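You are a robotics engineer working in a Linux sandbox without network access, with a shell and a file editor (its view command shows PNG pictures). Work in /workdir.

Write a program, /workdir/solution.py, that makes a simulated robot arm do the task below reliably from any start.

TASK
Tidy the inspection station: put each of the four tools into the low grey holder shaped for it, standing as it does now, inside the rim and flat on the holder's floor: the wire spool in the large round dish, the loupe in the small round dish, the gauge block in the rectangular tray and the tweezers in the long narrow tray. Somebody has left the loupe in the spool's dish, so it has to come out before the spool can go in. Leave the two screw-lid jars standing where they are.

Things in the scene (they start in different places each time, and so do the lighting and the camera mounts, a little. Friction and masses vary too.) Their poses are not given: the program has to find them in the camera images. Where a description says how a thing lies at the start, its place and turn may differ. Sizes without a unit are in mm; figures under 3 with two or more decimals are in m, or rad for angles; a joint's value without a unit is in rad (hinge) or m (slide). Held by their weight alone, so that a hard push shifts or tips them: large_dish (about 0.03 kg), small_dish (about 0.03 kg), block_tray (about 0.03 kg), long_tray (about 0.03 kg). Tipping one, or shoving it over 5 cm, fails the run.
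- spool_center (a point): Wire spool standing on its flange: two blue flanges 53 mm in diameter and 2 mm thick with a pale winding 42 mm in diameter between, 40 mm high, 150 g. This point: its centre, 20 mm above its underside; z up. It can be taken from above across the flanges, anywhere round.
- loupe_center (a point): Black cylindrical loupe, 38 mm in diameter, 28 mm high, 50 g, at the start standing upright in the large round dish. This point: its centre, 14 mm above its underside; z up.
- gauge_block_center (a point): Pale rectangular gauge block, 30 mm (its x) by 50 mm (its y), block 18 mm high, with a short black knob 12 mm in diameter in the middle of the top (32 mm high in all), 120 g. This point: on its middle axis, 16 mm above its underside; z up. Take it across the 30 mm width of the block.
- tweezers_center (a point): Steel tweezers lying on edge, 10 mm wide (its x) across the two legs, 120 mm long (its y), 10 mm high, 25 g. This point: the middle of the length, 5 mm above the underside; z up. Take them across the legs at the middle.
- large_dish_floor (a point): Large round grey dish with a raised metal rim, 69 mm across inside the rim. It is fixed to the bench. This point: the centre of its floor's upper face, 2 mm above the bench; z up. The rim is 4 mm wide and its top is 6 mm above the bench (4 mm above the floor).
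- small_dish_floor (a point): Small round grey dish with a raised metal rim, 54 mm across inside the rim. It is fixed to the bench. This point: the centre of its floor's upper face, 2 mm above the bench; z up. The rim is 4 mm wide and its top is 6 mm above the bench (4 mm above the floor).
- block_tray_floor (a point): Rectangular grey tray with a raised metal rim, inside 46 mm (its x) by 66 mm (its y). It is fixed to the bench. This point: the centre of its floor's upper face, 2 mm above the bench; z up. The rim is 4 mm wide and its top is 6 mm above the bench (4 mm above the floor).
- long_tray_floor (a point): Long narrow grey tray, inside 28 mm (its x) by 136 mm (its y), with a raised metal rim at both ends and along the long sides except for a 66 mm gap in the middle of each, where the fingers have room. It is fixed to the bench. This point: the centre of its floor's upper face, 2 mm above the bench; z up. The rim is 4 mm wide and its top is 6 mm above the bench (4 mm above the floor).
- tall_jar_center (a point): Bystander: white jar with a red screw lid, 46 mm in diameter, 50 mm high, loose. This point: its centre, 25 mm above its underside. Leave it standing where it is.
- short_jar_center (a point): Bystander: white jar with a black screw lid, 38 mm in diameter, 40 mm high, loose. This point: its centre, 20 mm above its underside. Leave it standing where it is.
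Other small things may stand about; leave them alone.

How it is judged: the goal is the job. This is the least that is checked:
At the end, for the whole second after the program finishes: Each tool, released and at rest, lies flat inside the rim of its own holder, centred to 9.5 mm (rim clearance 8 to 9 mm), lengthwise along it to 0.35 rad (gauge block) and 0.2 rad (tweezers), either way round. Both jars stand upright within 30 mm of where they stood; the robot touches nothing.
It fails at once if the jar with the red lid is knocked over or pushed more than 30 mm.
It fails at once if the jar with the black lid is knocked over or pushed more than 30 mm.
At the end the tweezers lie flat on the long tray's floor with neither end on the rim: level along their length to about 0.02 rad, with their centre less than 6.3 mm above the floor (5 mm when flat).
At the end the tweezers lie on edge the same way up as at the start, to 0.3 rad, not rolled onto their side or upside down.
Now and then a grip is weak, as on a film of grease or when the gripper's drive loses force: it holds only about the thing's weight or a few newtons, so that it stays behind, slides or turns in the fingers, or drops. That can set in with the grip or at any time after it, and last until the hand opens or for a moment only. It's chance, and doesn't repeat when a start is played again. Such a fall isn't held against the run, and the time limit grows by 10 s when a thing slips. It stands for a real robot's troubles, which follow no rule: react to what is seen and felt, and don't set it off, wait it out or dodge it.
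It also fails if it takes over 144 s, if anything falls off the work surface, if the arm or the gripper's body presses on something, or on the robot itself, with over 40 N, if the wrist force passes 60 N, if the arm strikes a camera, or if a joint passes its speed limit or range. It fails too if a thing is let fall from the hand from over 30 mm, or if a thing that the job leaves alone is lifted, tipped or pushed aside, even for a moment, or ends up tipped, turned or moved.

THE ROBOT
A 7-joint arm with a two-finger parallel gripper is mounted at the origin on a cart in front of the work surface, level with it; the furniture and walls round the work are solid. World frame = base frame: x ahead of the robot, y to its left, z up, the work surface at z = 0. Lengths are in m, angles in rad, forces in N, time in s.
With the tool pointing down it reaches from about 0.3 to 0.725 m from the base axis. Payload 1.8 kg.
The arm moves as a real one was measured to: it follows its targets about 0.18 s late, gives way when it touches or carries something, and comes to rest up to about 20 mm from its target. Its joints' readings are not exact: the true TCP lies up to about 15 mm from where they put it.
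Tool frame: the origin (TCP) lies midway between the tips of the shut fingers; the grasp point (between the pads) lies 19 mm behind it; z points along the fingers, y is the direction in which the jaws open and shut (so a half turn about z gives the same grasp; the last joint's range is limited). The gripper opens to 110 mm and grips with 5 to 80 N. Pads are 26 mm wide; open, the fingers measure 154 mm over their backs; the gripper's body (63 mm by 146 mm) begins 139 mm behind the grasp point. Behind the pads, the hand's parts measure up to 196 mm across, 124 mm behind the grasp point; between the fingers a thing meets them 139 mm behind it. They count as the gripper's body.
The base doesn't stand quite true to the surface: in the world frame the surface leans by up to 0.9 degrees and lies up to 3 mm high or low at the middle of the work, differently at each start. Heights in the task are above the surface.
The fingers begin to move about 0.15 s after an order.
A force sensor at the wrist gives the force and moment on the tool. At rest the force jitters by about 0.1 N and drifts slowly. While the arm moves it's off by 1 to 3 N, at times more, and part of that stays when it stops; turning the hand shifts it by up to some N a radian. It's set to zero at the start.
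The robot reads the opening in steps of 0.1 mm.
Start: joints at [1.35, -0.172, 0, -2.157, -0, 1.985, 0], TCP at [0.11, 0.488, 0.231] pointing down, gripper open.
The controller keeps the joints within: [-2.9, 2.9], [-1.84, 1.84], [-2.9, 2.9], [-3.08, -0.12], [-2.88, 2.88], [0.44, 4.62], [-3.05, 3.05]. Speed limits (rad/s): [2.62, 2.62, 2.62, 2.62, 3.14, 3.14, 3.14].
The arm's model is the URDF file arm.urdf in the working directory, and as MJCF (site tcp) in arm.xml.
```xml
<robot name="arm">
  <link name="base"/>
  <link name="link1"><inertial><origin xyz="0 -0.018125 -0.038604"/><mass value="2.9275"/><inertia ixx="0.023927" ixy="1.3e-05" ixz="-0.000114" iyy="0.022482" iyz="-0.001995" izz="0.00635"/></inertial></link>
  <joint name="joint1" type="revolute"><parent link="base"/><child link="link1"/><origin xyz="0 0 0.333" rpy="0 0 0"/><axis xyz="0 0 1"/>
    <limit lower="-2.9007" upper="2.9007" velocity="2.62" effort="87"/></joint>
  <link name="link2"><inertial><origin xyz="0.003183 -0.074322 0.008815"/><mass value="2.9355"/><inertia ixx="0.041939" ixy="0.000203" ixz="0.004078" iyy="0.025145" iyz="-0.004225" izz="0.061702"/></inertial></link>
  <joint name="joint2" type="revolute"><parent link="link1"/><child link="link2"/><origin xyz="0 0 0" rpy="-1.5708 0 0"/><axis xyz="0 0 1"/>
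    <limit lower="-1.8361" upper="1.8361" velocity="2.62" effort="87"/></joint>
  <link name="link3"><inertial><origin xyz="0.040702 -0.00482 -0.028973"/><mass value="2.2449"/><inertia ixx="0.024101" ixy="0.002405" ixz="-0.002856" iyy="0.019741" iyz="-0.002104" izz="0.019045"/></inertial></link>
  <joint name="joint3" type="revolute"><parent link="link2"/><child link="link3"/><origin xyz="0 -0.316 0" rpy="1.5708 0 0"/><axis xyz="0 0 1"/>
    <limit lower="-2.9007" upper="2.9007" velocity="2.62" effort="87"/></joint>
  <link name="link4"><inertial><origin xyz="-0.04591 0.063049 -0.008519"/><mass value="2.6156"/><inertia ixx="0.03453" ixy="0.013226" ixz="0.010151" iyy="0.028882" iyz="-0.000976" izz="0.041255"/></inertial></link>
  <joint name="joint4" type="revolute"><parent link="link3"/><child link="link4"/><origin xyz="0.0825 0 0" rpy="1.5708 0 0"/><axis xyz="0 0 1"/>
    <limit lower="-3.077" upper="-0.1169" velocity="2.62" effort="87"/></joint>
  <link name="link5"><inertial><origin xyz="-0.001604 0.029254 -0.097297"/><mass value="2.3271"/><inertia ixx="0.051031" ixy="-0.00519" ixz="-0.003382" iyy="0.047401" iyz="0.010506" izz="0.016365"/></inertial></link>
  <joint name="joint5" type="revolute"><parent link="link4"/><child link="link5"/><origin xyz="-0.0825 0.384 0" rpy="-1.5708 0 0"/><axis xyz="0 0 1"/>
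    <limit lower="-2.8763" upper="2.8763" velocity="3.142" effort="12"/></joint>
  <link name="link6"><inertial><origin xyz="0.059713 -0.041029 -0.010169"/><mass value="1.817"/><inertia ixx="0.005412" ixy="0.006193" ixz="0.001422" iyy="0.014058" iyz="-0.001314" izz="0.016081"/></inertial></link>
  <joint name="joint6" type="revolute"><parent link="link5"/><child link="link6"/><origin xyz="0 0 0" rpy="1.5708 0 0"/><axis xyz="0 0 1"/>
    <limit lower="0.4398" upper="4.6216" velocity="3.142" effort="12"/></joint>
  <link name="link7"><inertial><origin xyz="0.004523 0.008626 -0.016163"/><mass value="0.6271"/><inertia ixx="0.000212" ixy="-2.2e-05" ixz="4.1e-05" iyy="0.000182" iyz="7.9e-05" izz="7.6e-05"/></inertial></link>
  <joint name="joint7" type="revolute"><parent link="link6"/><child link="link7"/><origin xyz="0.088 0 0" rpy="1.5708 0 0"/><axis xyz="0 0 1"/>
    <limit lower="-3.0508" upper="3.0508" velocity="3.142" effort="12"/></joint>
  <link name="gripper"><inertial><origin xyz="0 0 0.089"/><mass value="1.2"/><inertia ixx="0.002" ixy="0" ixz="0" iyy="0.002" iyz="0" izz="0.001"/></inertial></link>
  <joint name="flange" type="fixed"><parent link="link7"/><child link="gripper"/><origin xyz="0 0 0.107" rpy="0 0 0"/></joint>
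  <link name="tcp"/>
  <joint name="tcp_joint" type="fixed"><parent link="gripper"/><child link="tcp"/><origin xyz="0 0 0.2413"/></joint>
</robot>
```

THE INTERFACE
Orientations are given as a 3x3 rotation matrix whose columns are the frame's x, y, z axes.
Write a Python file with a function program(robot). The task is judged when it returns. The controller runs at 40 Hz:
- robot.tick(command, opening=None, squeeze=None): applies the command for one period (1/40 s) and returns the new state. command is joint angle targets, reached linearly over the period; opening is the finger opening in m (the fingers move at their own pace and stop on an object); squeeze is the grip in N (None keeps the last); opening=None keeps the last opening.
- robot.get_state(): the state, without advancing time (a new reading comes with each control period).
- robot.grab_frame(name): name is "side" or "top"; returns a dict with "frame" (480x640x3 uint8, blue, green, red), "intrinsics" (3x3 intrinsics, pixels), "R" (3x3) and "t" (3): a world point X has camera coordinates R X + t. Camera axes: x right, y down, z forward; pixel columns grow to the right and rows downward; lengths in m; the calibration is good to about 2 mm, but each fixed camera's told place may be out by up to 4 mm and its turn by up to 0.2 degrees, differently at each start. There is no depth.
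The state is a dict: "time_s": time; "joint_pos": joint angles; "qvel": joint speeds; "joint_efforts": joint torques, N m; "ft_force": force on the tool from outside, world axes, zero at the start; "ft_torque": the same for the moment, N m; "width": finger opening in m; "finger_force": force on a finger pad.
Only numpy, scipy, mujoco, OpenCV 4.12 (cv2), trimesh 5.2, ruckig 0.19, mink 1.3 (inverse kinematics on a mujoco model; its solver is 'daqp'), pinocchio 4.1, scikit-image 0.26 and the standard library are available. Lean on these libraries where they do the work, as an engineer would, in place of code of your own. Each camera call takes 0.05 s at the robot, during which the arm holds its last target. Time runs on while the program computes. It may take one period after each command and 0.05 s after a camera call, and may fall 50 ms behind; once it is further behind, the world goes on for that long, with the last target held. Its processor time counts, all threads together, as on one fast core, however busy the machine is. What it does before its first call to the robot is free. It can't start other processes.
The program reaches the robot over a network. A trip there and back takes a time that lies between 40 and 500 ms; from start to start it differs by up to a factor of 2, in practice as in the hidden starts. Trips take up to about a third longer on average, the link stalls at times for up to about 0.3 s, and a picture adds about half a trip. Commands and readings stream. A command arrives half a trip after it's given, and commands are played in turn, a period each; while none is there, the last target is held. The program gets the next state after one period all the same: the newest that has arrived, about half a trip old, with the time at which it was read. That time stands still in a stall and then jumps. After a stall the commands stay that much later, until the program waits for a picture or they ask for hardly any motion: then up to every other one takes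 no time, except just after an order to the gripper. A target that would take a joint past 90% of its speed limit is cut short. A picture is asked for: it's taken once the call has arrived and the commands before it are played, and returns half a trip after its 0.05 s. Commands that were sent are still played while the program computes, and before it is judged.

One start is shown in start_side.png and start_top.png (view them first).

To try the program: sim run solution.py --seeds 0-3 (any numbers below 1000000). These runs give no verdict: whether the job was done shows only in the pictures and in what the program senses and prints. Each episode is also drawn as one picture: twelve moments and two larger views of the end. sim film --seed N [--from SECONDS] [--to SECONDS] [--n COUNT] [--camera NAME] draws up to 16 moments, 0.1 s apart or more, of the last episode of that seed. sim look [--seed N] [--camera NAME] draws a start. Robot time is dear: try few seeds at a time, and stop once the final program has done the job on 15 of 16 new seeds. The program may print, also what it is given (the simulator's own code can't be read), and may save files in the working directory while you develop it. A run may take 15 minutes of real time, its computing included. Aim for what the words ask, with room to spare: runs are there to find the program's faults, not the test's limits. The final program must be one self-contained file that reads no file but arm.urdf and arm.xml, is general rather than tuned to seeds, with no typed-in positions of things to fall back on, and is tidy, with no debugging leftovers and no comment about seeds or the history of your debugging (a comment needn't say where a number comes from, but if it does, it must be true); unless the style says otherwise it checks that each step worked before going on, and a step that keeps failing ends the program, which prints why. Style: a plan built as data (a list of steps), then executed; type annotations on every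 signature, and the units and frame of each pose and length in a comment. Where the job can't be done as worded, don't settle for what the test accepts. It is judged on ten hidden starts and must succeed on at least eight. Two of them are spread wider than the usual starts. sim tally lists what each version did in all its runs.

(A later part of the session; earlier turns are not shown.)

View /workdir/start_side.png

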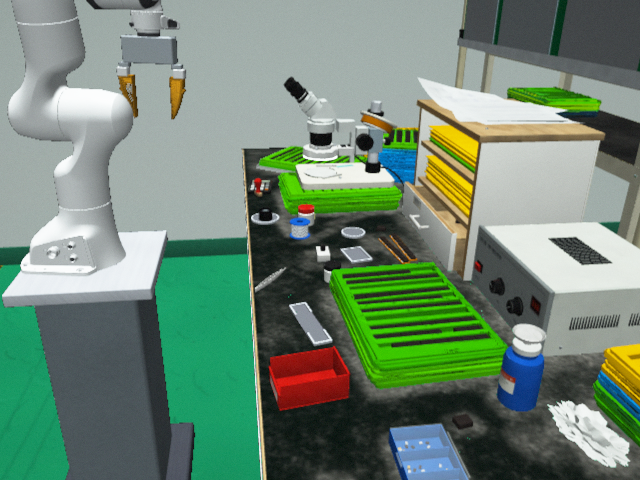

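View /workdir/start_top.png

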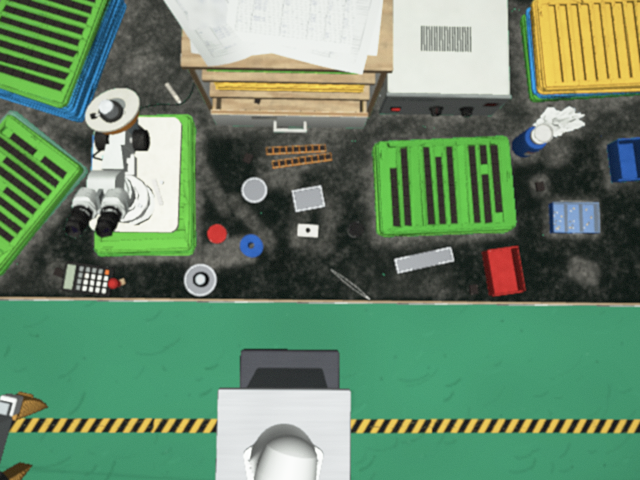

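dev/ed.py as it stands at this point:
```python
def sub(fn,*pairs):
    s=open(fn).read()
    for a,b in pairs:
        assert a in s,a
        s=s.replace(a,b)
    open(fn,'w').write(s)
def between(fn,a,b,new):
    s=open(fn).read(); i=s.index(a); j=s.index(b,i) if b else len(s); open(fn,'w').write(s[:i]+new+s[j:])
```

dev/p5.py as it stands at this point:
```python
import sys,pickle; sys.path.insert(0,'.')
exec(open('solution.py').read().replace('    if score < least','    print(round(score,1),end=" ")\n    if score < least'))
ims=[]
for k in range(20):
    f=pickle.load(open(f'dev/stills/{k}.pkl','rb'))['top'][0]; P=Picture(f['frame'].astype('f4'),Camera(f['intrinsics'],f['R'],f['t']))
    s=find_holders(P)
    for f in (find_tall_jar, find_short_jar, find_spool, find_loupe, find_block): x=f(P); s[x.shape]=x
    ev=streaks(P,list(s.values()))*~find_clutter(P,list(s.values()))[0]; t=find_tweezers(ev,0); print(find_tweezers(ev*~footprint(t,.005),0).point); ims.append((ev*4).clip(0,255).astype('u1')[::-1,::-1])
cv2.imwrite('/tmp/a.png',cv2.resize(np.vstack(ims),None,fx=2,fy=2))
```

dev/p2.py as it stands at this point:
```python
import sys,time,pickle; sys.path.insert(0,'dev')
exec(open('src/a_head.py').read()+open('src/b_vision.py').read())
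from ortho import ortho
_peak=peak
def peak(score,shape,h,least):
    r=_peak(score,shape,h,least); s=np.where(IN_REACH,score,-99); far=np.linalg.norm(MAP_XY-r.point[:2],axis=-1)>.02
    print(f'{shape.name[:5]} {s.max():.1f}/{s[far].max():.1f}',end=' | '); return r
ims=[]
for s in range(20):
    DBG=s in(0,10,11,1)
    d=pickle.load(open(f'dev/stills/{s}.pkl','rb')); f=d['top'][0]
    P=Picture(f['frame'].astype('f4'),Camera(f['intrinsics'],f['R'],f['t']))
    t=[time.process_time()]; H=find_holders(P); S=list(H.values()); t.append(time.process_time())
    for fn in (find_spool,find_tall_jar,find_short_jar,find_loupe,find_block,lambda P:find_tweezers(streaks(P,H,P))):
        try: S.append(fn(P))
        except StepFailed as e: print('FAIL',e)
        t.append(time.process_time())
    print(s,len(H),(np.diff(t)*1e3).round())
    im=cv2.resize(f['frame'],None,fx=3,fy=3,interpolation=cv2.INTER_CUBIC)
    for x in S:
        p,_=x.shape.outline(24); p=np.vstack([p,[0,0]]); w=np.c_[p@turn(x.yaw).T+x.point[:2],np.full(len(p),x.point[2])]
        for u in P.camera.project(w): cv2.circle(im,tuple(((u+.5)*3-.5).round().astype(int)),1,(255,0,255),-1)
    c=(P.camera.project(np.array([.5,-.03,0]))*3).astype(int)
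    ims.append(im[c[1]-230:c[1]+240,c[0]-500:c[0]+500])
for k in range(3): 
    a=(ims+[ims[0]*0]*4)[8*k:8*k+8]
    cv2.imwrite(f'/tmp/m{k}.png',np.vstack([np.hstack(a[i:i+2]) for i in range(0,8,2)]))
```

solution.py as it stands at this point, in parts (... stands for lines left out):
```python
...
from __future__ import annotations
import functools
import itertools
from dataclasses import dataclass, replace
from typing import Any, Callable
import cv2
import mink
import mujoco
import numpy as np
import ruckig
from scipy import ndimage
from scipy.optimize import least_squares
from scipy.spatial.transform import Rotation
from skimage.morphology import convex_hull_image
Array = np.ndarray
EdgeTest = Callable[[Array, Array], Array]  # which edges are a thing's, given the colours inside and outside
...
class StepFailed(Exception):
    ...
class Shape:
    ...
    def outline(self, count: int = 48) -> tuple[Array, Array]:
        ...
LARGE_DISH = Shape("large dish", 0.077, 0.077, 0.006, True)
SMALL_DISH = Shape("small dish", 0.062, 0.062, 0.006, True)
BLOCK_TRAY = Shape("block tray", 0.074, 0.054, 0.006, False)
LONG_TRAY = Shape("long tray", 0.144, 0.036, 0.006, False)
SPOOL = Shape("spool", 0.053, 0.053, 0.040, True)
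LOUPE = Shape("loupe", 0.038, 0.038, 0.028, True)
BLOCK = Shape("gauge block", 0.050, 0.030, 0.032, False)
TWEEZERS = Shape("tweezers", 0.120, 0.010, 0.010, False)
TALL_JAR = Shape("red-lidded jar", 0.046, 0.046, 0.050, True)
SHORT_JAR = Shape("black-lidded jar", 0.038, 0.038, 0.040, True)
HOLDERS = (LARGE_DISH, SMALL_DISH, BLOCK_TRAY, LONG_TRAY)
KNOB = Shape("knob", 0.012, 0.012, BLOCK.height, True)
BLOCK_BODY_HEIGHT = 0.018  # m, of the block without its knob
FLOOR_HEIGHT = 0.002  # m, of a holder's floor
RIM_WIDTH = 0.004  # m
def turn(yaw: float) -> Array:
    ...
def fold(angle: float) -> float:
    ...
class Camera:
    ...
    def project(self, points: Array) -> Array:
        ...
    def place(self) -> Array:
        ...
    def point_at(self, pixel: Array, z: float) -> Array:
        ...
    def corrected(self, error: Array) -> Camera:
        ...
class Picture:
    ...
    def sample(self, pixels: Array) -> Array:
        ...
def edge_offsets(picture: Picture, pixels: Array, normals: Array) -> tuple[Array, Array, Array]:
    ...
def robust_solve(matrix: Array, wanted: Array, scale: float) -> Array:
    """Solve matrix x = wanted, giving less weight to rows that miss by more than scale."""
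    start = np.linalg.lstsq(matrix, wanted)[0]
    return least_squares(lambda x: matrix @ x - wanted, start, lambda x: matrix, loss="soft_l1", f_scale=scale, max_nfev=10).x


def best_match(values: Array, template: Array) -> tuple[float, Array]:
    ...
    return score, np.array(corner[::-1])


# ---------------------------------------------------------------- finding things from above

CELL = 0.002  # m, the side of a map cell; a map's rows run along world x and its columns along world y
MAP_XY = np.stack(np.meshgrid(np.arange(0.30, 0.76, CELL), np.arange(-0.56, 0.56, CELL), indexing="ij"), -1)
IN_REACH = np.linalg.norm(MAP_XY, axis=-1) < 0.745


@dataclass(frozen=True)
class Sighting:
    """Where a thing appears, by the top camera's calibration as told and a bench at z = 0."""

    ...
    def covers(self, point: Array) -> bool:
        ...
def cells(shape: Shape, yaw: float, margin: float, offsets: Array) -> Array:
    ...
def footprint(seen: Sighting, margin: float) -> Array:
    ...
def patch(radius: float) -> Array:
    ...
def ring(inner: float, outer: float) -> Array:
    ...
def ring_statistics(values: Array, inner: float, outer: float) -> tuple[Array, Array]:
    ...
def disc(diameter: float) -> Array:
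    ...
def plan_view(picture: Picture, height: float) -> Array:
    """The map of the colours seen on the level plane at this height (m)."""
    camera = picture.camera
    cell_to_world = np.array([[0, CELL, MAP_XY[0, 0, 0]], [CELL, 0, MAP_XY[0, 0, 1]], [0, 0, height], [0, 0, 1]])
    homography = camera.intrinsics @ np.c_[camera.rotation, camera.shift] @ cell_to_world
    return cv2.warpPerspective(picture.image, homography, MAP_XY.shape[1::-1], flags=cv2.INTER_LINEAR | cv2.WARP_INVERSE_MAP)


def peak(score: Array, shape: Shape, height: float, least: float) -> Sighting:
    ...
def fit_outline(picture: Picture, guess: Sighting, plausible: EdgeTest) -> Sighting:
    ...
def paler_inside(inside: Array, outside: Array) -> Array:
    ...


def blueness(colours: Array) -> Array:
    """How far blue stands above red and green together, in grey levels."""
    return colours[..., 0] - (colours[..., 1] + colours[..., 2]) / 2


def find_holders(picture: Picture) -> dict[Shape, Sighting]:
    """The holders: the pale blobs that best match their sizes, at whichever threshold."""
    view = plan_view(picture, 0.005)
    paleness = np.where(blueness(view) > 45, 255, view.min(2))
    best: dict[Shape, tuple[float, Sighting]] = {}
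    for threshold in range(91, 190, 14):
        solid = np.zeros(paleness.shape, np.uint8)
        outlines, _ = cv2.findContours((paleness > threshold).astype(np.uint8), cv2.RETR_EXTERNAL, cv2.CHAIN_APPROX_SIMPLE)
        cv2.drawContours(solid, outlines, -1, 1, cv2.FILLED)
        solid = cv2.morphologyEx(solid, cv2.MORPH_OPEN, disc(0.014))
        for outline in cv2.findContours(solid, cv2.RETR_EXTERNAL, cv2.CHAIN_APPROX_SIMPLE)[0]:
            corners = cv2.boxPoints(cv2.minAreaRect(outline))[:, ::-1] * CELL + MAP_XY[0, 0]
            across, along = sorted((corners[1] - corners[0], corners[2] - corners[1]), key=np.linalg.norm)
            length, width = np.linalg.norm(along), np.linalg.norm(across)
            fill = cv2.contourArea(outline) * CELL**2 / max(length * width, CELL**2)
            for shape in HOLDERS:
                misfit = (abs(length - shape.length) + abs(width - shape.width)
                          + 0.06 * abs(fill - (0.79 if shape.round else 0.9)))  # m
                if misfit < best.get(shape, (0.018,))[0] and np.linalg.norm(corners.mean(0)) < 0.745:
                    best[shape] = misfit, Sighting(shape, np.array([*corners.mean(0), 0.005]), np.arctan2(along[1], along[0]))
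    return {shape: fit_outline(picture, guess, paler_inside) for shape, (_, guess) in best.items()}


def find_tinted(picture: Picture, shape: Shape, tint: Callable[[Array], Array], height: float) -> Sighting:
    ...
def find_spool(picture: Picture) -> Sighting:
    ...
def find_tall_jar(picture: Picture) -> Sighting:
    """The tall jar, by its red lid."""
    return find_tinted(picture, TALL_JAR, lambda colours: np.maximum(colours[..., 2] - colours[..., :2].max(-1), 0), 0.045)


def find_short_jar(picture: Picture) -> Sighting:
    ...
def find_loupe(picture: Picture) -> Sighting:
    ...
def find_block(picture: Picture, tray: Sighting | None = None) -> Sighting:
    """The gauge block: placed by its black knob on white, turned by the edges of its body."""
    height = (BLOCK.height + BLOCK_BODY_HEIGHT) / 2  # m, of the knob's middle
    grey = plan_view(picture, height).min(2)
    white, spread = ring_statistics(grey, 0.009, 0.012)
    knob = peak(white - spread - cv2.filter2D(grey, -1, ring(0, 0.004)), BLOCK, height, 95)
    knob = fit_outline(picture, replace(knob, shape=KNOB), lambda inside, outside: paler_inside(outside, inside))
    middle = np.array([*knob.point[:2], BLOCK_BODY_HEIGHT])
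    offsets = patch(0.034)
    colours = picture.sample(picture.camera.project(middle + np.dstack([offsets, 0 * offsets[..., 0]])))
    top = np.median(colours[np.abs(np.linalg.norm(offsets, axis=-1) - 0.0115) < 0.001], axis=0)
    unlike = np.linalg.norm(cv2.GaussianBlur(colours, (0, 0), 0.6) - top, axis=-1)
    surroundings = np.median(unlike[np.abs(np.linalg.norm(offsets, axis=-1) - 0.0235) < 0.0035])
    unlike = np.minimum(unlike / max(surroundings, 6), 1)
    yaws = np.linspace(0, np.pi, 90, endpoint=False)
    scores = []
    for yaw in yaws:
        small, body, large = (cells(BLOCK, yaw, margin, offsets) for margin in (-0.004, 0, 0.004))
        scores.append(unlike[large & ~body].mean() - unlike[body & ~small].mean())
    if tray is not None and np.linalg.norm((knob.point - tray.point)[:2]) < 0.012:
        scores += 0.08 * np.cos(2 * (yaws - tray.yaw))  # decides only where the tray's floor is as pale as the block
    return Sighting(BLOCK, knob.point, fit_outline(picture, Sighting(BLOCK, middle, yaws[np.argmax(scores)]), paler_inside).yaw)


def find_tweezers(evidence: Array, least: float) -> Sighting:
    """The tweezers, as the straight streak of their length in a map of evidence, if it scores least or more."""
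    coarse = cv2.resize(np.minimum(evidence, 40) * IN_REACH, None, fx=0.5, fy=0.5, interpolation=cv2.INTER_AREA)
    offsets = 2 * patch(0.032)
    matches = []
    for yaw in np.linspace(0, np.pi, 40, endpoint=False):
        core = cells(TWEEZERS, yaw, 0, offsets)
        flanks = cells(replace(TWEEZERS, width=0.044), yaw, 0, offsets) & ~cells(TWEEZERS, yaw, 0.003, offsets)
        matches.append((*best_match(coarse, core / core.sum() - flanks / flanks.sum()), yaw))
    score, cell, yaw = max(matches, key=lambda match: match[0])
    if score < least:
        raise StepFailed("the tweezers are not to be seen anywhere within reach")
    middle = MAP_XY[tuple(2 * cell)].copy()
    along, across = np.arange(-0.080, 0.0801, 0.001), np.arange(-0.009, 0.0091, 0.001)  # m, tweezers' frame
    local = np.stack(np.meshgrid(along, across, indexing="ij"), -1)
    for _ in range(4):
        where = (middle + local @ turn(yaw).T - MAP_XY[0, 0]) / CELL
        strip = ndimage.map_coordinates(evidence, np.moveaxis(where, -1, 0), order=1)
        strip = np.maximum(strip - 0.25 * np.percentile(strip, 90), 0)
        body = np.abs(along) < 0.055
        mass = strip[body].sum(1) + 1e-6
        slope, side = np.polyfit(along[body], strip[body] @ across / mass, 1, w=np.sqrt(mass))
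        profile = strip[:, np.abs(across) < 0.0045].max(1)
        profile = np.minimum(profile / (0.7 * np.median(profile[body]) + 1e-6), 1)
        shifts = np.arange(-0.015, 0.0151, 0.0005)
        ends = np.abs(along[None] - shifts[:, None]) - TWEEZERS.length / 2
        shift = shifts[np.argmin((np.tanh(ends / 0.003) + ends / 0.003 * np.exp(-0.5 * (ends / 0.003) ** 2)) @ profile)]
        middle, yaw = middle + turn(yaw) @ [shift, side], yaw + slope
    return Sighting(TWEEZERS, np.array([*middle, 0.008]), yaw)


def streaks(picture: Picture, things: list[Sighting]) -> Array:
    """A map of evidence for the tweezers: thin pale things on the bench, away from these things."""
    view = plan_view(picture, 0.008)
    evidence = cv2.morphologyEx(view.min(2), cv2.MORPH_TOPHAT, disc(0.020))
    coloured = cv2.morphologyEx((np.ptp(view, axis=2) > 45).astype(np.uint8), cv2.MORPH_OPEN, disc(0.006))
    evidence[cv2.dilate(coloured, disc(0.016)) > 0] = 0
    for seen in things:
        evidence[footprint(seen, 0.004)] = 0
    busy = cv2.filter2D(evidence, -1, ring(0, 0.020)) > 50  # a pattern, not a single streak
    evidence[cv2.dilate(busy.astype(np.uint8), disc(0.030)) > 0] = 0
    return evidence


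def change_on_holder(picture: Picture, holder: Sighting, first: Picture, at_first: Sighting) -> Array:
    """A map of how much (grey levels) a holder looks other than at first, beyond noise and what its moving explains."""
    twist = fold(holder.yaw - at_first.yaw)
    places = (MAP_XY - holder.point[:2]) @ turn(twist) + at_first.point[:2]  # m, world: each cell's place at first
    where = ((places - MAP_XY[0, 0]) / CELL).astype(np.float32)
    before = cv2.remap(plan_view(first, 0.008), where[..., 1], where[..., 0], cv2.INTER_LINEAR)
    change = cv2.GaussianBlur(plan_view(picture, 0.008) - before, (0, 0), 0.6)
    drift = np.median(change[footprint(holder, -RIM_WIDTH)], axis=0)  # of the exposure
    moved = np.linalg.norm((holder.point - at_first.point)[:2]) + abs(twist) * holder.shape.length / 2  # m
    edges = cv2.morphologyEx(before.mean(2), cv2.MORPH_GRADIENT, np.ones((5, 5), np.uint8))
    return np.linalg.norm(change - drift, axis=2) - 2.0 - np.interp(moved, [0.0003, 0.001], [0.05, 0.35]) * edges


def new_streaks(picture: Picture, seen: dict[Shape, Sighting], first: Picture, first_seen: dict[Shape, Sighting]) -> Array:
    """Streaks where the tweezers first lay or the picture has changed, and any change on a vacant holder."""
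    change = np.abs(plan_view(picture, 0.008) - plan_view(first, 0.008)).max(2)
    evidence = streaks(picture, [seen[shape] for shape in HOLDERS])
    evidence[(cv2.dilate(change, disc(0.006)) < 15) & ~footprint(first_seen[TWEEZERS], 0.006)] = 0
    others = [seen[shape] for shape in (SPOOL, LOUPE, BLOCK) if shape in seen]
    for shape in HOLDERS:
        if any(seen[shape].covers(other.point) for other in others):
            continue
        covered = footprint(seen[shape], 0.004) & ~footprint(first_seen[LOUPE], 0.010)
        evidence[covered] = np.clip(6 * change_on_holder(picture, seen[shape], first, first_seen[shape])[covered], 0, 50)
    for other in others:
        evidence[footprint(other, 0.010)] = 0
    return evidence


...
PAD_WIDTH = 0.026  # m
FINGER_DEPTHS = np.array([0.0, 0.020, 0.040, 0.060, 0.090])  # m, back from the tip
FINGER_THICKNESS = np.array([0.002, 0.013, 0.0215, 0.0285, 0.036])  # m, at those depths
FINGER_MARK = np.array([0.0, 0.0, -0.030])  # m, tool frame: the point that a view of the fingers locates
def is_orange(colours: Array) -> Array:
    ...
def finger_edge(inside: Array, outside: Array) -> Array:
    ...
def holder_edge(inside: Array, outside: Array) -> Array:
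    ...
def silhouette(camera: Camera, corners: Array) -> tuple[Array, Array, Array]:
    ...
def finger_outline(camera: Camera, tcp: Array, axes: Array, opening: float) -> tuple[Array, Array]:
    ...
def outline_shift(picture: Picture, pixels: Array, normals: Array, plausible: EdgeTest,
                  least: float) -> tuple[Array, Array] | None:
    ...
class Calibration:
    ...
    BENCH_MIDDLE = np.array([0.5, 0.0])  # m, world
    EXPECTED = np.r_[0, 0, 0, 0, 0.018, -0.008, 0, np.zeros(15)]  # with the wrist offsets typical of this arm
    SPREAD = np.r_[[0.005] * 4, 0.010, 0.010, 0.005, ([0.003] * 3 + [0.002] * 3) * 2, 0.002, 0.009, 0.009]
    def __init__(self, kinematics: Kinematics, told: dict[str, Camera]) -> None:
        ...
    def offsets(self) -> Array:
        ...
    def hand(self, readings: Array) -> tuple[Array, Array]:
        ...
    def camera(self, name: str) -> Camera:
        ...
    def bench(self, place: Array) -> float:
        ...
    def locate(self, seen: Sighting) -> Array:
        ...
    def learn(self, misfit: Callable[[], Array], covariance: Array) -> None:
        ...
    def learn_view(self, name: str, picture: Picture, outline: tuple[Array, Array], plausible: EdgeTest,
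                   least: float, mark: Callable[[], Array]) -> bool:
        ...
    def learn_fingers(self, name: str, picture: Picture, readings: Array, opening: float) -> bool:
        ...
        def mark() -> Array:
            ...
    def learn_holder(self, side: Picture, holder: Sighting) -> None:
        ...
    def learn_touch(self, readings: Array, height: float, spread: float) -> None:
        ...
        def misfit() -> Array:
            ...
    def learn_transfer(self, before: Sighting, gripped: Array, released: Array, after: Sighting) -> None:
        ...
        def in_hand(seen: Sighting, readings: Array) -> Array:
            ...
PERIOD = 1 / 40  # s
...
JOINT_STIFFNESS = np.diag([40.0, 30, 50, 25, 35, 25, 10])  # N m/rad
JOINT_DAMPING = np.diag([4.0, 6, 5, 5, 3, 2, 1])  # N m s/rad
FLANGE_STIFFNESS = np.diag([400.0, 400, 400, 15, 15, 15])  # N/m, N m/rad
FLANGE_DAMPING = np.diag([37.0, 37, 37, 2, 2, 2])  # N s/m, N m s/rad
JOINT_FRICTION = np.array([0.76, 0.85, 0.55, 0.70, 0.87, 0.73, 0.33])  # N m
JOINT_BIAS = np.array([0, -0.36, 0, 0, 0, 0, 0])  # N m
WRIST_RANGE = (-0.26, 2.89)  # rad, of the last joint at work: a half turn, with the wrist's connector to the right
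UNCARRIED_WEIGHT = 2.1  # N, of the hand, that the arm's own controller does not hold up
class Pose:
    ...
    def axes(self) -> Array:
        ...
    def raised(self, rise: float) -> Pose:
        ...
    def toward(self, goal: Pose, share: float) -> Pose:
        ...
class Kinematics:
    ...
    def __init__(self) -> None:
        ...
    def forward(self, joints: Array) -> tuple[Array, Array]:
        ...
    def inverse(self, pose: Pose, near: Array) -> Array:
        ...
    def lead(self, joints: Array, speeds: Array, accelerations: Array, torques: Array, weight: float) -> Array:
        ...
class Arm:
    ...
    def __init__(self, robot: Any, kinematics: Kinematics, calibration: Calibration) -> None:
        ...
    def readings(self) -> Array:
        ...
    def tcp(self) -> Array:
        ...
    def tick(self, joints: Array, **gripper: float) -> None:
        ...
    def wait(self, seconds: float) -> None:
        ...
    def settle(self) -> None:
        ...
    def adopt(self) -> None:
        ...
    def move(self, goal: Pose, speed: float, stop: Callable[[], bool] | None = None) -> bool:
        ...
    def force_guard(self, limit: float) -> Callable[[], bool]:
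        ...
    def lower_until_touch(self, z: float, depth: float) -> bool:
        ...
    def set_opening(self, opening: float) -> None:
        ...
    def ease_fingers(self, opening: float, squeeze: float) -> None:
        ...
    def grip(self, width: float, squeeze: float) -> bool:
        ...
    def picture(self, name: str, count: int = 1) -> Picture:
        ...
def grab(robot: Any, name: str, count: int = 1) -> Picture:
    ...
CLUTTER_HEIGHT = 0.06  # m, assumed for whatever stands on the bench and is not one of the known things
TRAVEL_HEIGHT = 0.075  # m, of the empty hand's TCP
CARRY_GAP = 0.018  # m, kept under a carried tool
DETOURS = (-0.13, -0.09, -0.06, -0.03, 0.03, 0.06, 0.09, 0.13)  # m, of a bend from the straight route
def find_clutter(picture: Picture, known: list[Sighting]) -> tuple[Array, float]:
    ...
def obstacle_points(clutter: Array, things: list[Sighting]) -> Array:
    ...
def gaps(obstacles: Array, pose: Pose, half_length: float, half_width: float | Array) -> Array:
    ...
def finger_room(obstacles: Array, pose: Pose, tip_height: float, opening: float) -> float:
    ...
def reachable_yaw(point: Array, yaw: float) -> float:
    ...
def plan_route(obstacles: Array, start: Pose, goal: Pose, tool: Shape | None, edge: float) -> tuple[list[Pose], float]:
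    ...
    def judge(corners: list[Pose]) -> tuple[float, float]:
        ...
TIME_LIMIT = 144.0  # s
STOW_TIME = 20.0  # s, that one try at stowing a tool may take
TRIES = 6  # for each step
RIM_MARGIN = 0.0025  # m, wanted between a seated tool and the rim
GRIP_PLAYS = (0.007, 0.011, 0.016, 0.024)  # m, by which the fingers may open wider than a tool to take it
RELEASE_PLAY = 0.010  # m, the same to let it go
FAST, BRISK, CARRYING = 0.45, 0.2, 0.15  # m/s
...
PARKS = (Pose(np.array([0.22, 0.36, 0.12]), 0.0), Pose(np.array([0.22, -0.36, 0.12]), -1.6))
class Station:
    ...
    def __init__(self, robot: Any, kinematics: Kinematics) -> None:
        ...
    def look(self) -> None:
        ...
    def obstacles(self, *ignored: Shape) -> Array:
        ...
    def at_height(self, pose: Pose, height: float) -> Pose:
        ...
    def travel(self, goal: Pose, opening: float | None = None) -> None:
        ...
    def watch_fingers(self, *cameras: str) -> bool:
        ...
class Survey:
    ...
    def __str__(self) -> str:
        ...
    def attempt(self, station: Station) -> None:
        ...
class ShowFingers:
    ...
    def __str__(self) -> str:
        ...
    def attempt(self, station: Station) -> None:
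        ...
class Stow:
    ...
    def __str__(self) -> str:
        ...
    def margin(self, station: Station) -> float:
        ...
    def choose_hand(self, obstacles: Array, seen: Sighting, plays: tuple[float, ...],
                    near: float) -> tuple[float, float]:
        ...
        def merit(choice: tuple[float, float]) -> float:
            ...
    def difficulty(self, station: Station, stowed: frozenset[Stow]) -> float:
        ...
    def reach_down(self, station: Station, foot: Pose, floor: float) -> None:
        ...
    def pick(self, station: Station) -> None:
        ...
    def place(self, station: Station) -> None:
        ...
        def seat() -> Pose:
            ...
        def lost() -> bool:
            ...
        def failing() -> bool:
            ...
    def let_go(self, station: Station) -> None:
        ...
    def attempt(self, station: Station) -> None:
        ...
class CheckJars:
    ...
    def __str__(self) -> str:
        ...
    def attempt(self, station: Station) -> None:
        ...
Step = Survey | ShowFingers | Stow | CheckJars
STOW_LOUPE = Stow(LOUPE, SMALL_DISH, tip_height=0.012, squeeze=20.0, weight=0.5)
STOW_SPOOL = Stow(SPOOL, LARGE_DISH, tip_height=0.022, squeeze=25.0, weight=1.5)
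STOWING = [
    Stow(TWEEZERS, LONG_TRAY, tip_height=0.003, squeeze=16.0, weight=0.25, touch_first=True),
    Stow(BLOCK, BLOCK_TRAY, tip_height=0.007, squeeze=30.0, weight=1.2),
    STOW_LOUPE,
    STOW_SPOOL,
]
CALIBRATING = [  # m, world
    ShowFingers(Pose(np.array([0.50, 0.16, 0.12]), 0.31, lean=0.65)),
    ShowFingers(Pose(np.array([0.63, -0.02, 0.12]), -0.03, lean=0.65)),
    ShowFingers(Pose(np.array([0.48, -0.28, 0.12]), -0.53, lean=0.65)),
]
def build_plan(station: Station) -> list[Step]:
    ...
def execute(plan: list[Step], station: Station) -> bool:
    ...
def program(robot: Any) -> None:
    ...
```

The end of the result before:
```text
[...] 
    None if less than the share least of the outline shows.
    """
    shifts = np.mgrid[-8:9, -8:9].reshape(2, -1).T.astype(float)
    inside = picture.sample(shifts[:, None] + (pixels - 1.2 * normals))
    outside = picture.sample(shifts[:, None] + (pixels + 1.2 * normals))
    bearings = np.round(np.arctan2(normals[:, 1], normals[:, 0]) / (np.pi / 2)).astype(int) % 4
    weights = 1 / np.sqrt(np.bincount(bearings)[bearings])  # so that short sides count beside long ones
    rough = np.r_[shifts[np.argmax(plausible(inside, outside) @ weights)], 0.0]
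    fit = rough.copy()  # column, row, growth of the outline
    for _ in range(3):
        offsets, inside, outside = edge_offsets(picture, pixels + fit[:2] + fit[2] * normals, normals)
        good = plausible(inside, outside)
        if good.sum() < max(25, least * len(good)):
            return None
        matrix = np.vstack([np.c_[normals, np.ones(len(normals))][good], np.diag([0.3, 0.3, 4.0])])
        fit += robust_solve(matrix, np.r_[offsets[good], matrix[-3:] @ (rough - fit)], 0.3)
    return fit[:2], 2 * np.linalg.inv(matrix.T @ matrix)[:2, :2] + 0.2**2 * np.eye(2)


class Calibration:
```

```bash
cd /workdir; python - <<'E'
import sys; sys.path.insert(0,'dev')
from ed import *
sub('src/b_vision.py',
('''    return least_squares(lambda x: matrix @ x - wanted, start, lambda x: matrix, loss="soft_l1", f_scale=scale, max_nfev=10).x''','''    return least_squares(lambda x: matrix @ x - wanted, start, lambda x: matrix,
                         loss="soft_l1", f_scale=scale, max_nfev=10).x'''),
("    return cv2.warpPerspective(picture.image, homography, MAP_XY.shape[1::-1], flags=cv2.INTER_LINEAR | cv2.WARP_INVERSE_MAP)","    flags = cv2.INTER_LINEAR | cv2.WARP_INVERSE_MAP\n    return cv2.warpPerspective(picture.image, homography, MAP_XY.shape[1::-1], flags=flags)"),
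('''        solid = np.zeros(paleness.shape, np.uint8)
        outlines, _ = cv2.findContours((paleness > threshold).astype(np.uint8), cv2.RETR_EXTERNAL, cv2.CHAIN_APPROX_SIMPLE)
''','''        solid = (paleness > threshold).astype(np.uint8)
        outlines, _ = cv2.findContours(solid, cv2.RETR_EXTERNAL, cv2.CHAIN_APPROX_SIMPLE)
'''),
('''                if misfit < best.get(shape, (0.018,))[0] and np.linalg.norm(corners.mean(0)) < 0.745:
                    best[shape] = misfit, Sighting(shape, np.array([*corners.mean(0), 0.005]), np.arctan2(along[1], along[0]))''','''                if misfit < best.get(shape, (0.018,))[0] and np.hypot(*middle[:2]) < REACH:
                    best[shape] = misfit, Sighting(shape, middle, np.arctan2(along[1], along[0]))'''),
("            across, along = sorted","            middle = np.array([*corners.mean(0), height])  # m, world\n            across, along = sorted"),
("    view = plan_view(picture, 0.005)\n","    height = 0.005  # m, just under the rims' tops\n    view = plan_view(picture, height)\n"),
("IN_REACH = np.linalg.norm(MAP_XY, axis=-1) < 0.745","REACH = 0.745  # m, from the base axis: how far out things are looked for\nIN_REACH = np.linalg.norm(MAP_XY, axis=-1) < REACH"),
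("lambda colours: np.maximum(colours[..., 2] - colours[..., :2].max(-1), 0), 0.045)","redness, TALL_JAR.height - 0.005)"),
("def find_holders(",'''def redness(colours: Array) -> Array:
    """How far red stands above both blue and green, in grey levels."""
    return np.maximum(colours[..., 2] - colours[..., :2].max(-1), 0)


def find_holders('''),
("    return Sighting(BLOCK, knob.point, fit_outline(picture, Sighting(BLOCK, middle, yaws[np.argmax(scores)]), paler_inside).yaw)","    fitted = fit_outline(picture, Sighting(BLOCK, middle, yaws[np.argmax(scores)]), paler_inside)\n    return Sighting(BLOCK, knob.point, fitted.yaw)"),
("first: Picture, first_seen: dict[Shape, Sighting]) -> Array:","first: Picture,\n                first_seen: dict[Shape, Sighting]) -> Array:"),
("        evidence[covered] = np.clip(6 * change_on_holder(picture, seen[shape], first, first_seen[shape])[covered], 0, 50)","        changed = change_on_holder(picture, seen[shape], first, first_seen[shape])\n        evidence[covered] = np.clip(6 * changed[covered], 0, 50)"),
("ring(0, 0.020)) > 50","ring(0, 0.020)) > 65"),("# decides only where the tray's floor is as pale as the block","# a tie-break, for a tray's floor as pale as the block"),
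("    middle = np.array([*knob.point[:2], BLOCK_BODY_HEIGHT])","    middle = np.array([*knob.point[:2], BLOCK_BODY_HEIGHT])  # m, world"),
("    middle = MAP_XY[tuple(2 * cell)].copy()","    middle = MAP_XY[tuple(2 * cell)].copy()  # m, world xy"))
E
cat src/[a-f]_*.py > solution.py; awk 'length>120' solution.py; python dev/p5.py | cut -d' ' -f1,2 | tr '\n' '|'; echo; sim run solution.py --seeds 2000-2005 | sed 's/(forces smoothed.*limit)//' | tee dev/final.log
```

```text
32.3 11.6|30.1 10.2|29.6 10.8|25.0 10.9|30.0 11.1|32.6 10.5|29.7 10.6|29.2 10.2|30.1 10.1|27.6 10.4|25.0 9.7|29.7 13.0|31.6 10.8|32.9 11.1|30.2 10.8|25.5 12.1|31.3 10.4|32.7 11.5|29.1 11.0|31.3 10.8|
seed 2000: ran (66.17 s, 1.7 s of it while the program computed)
  peaks : {'wrist_N': 6.35, 'joint_speed': 0.47}
  printed:
    Done. Clear of the rims: tweezers 5.1 mm, gauge block 6.5 mm, loupe 7.8 mm, spool 7.0 mm
seed 2001: ran (74.02 s, 1.73 s of it while the program computed)
  peaks : {'wrist_N': 6.74, 'joint_speed': 0.54}
  printed:
    Done. Clear of the rims: tweezers 5.1 mm, gauge block 6.3 mm, loupe 7.2 mm, spool 5.8 mm
seed 2002: ran (5.77 s)
  peaks : {'wrist_N': 0.07, 'joint_speed': 0.0}
  printed:
    0.9 s: could not survey the bench: the long tray is not to be seen within reach
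    1.6 s: could not survey the bench: the long tray is not to be seen within reach
    2.3 s: could not survey the bench: the long tray is not to be seen within reach
    3.0 s: could not survey the bench: the long tray is not to be seen within reach
    3.7 s: could not survey the bench: the long tray is not to be seen within reach
    4.4 s: could not survey the bench: the long tray is not to be seen within reach
    Giving up: could not survey the bench in 6 tries.
seed 2003: ran (73.77 s, 1.94 s of it while the program computed)
  peaks : {'wrist_N': 8.85, 'joint_speed': 0.56}
  printed:
    Done. Clear of the rims: tweezers 5.0 mm, gauge block 6.3 mm, loupe 6.8 mm, spool 7.6 mm
seed 2004: ran (69.37 s, 1.93 s of it while the program computed)
  peaks : {'wrist_N': 7.37, 'joint_speed': 0.49}
  printed:
    Done. Clear of the rims: tweezers 6.2 mm, gauge block 6.8 mm, loupe 6.0 mm, spool 7.0 mm
seed 2005: ran (83.81 s, 2.2 s of it while the program computed)
  peaks : {'wrist_N': 9.59, 'joint_speed': 0.53}
  printed:
    66.2 s: could not put the spool into the large dish: the grip is weak, 11.8 N
    Done. Clear of the rims: tweezers 5.2 mm, gauge block 6.3 mm, loupe 7.5 mm, spool 5.4 mm
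seed 2000 drawn, picture: /workdir/pics/film_51_2000.png
seed 2001 drawn, picture: /workdir/pics/film_51_2001.png
seed 2003 drawn, picture: /workdir/pics/film_51_2003.png
seed 2004 drawn, picture: /workdir/pics/film_51_2004.png
seed 2005 drawn, picture: /workdir/pics/film_51_2005.png
6 run
```

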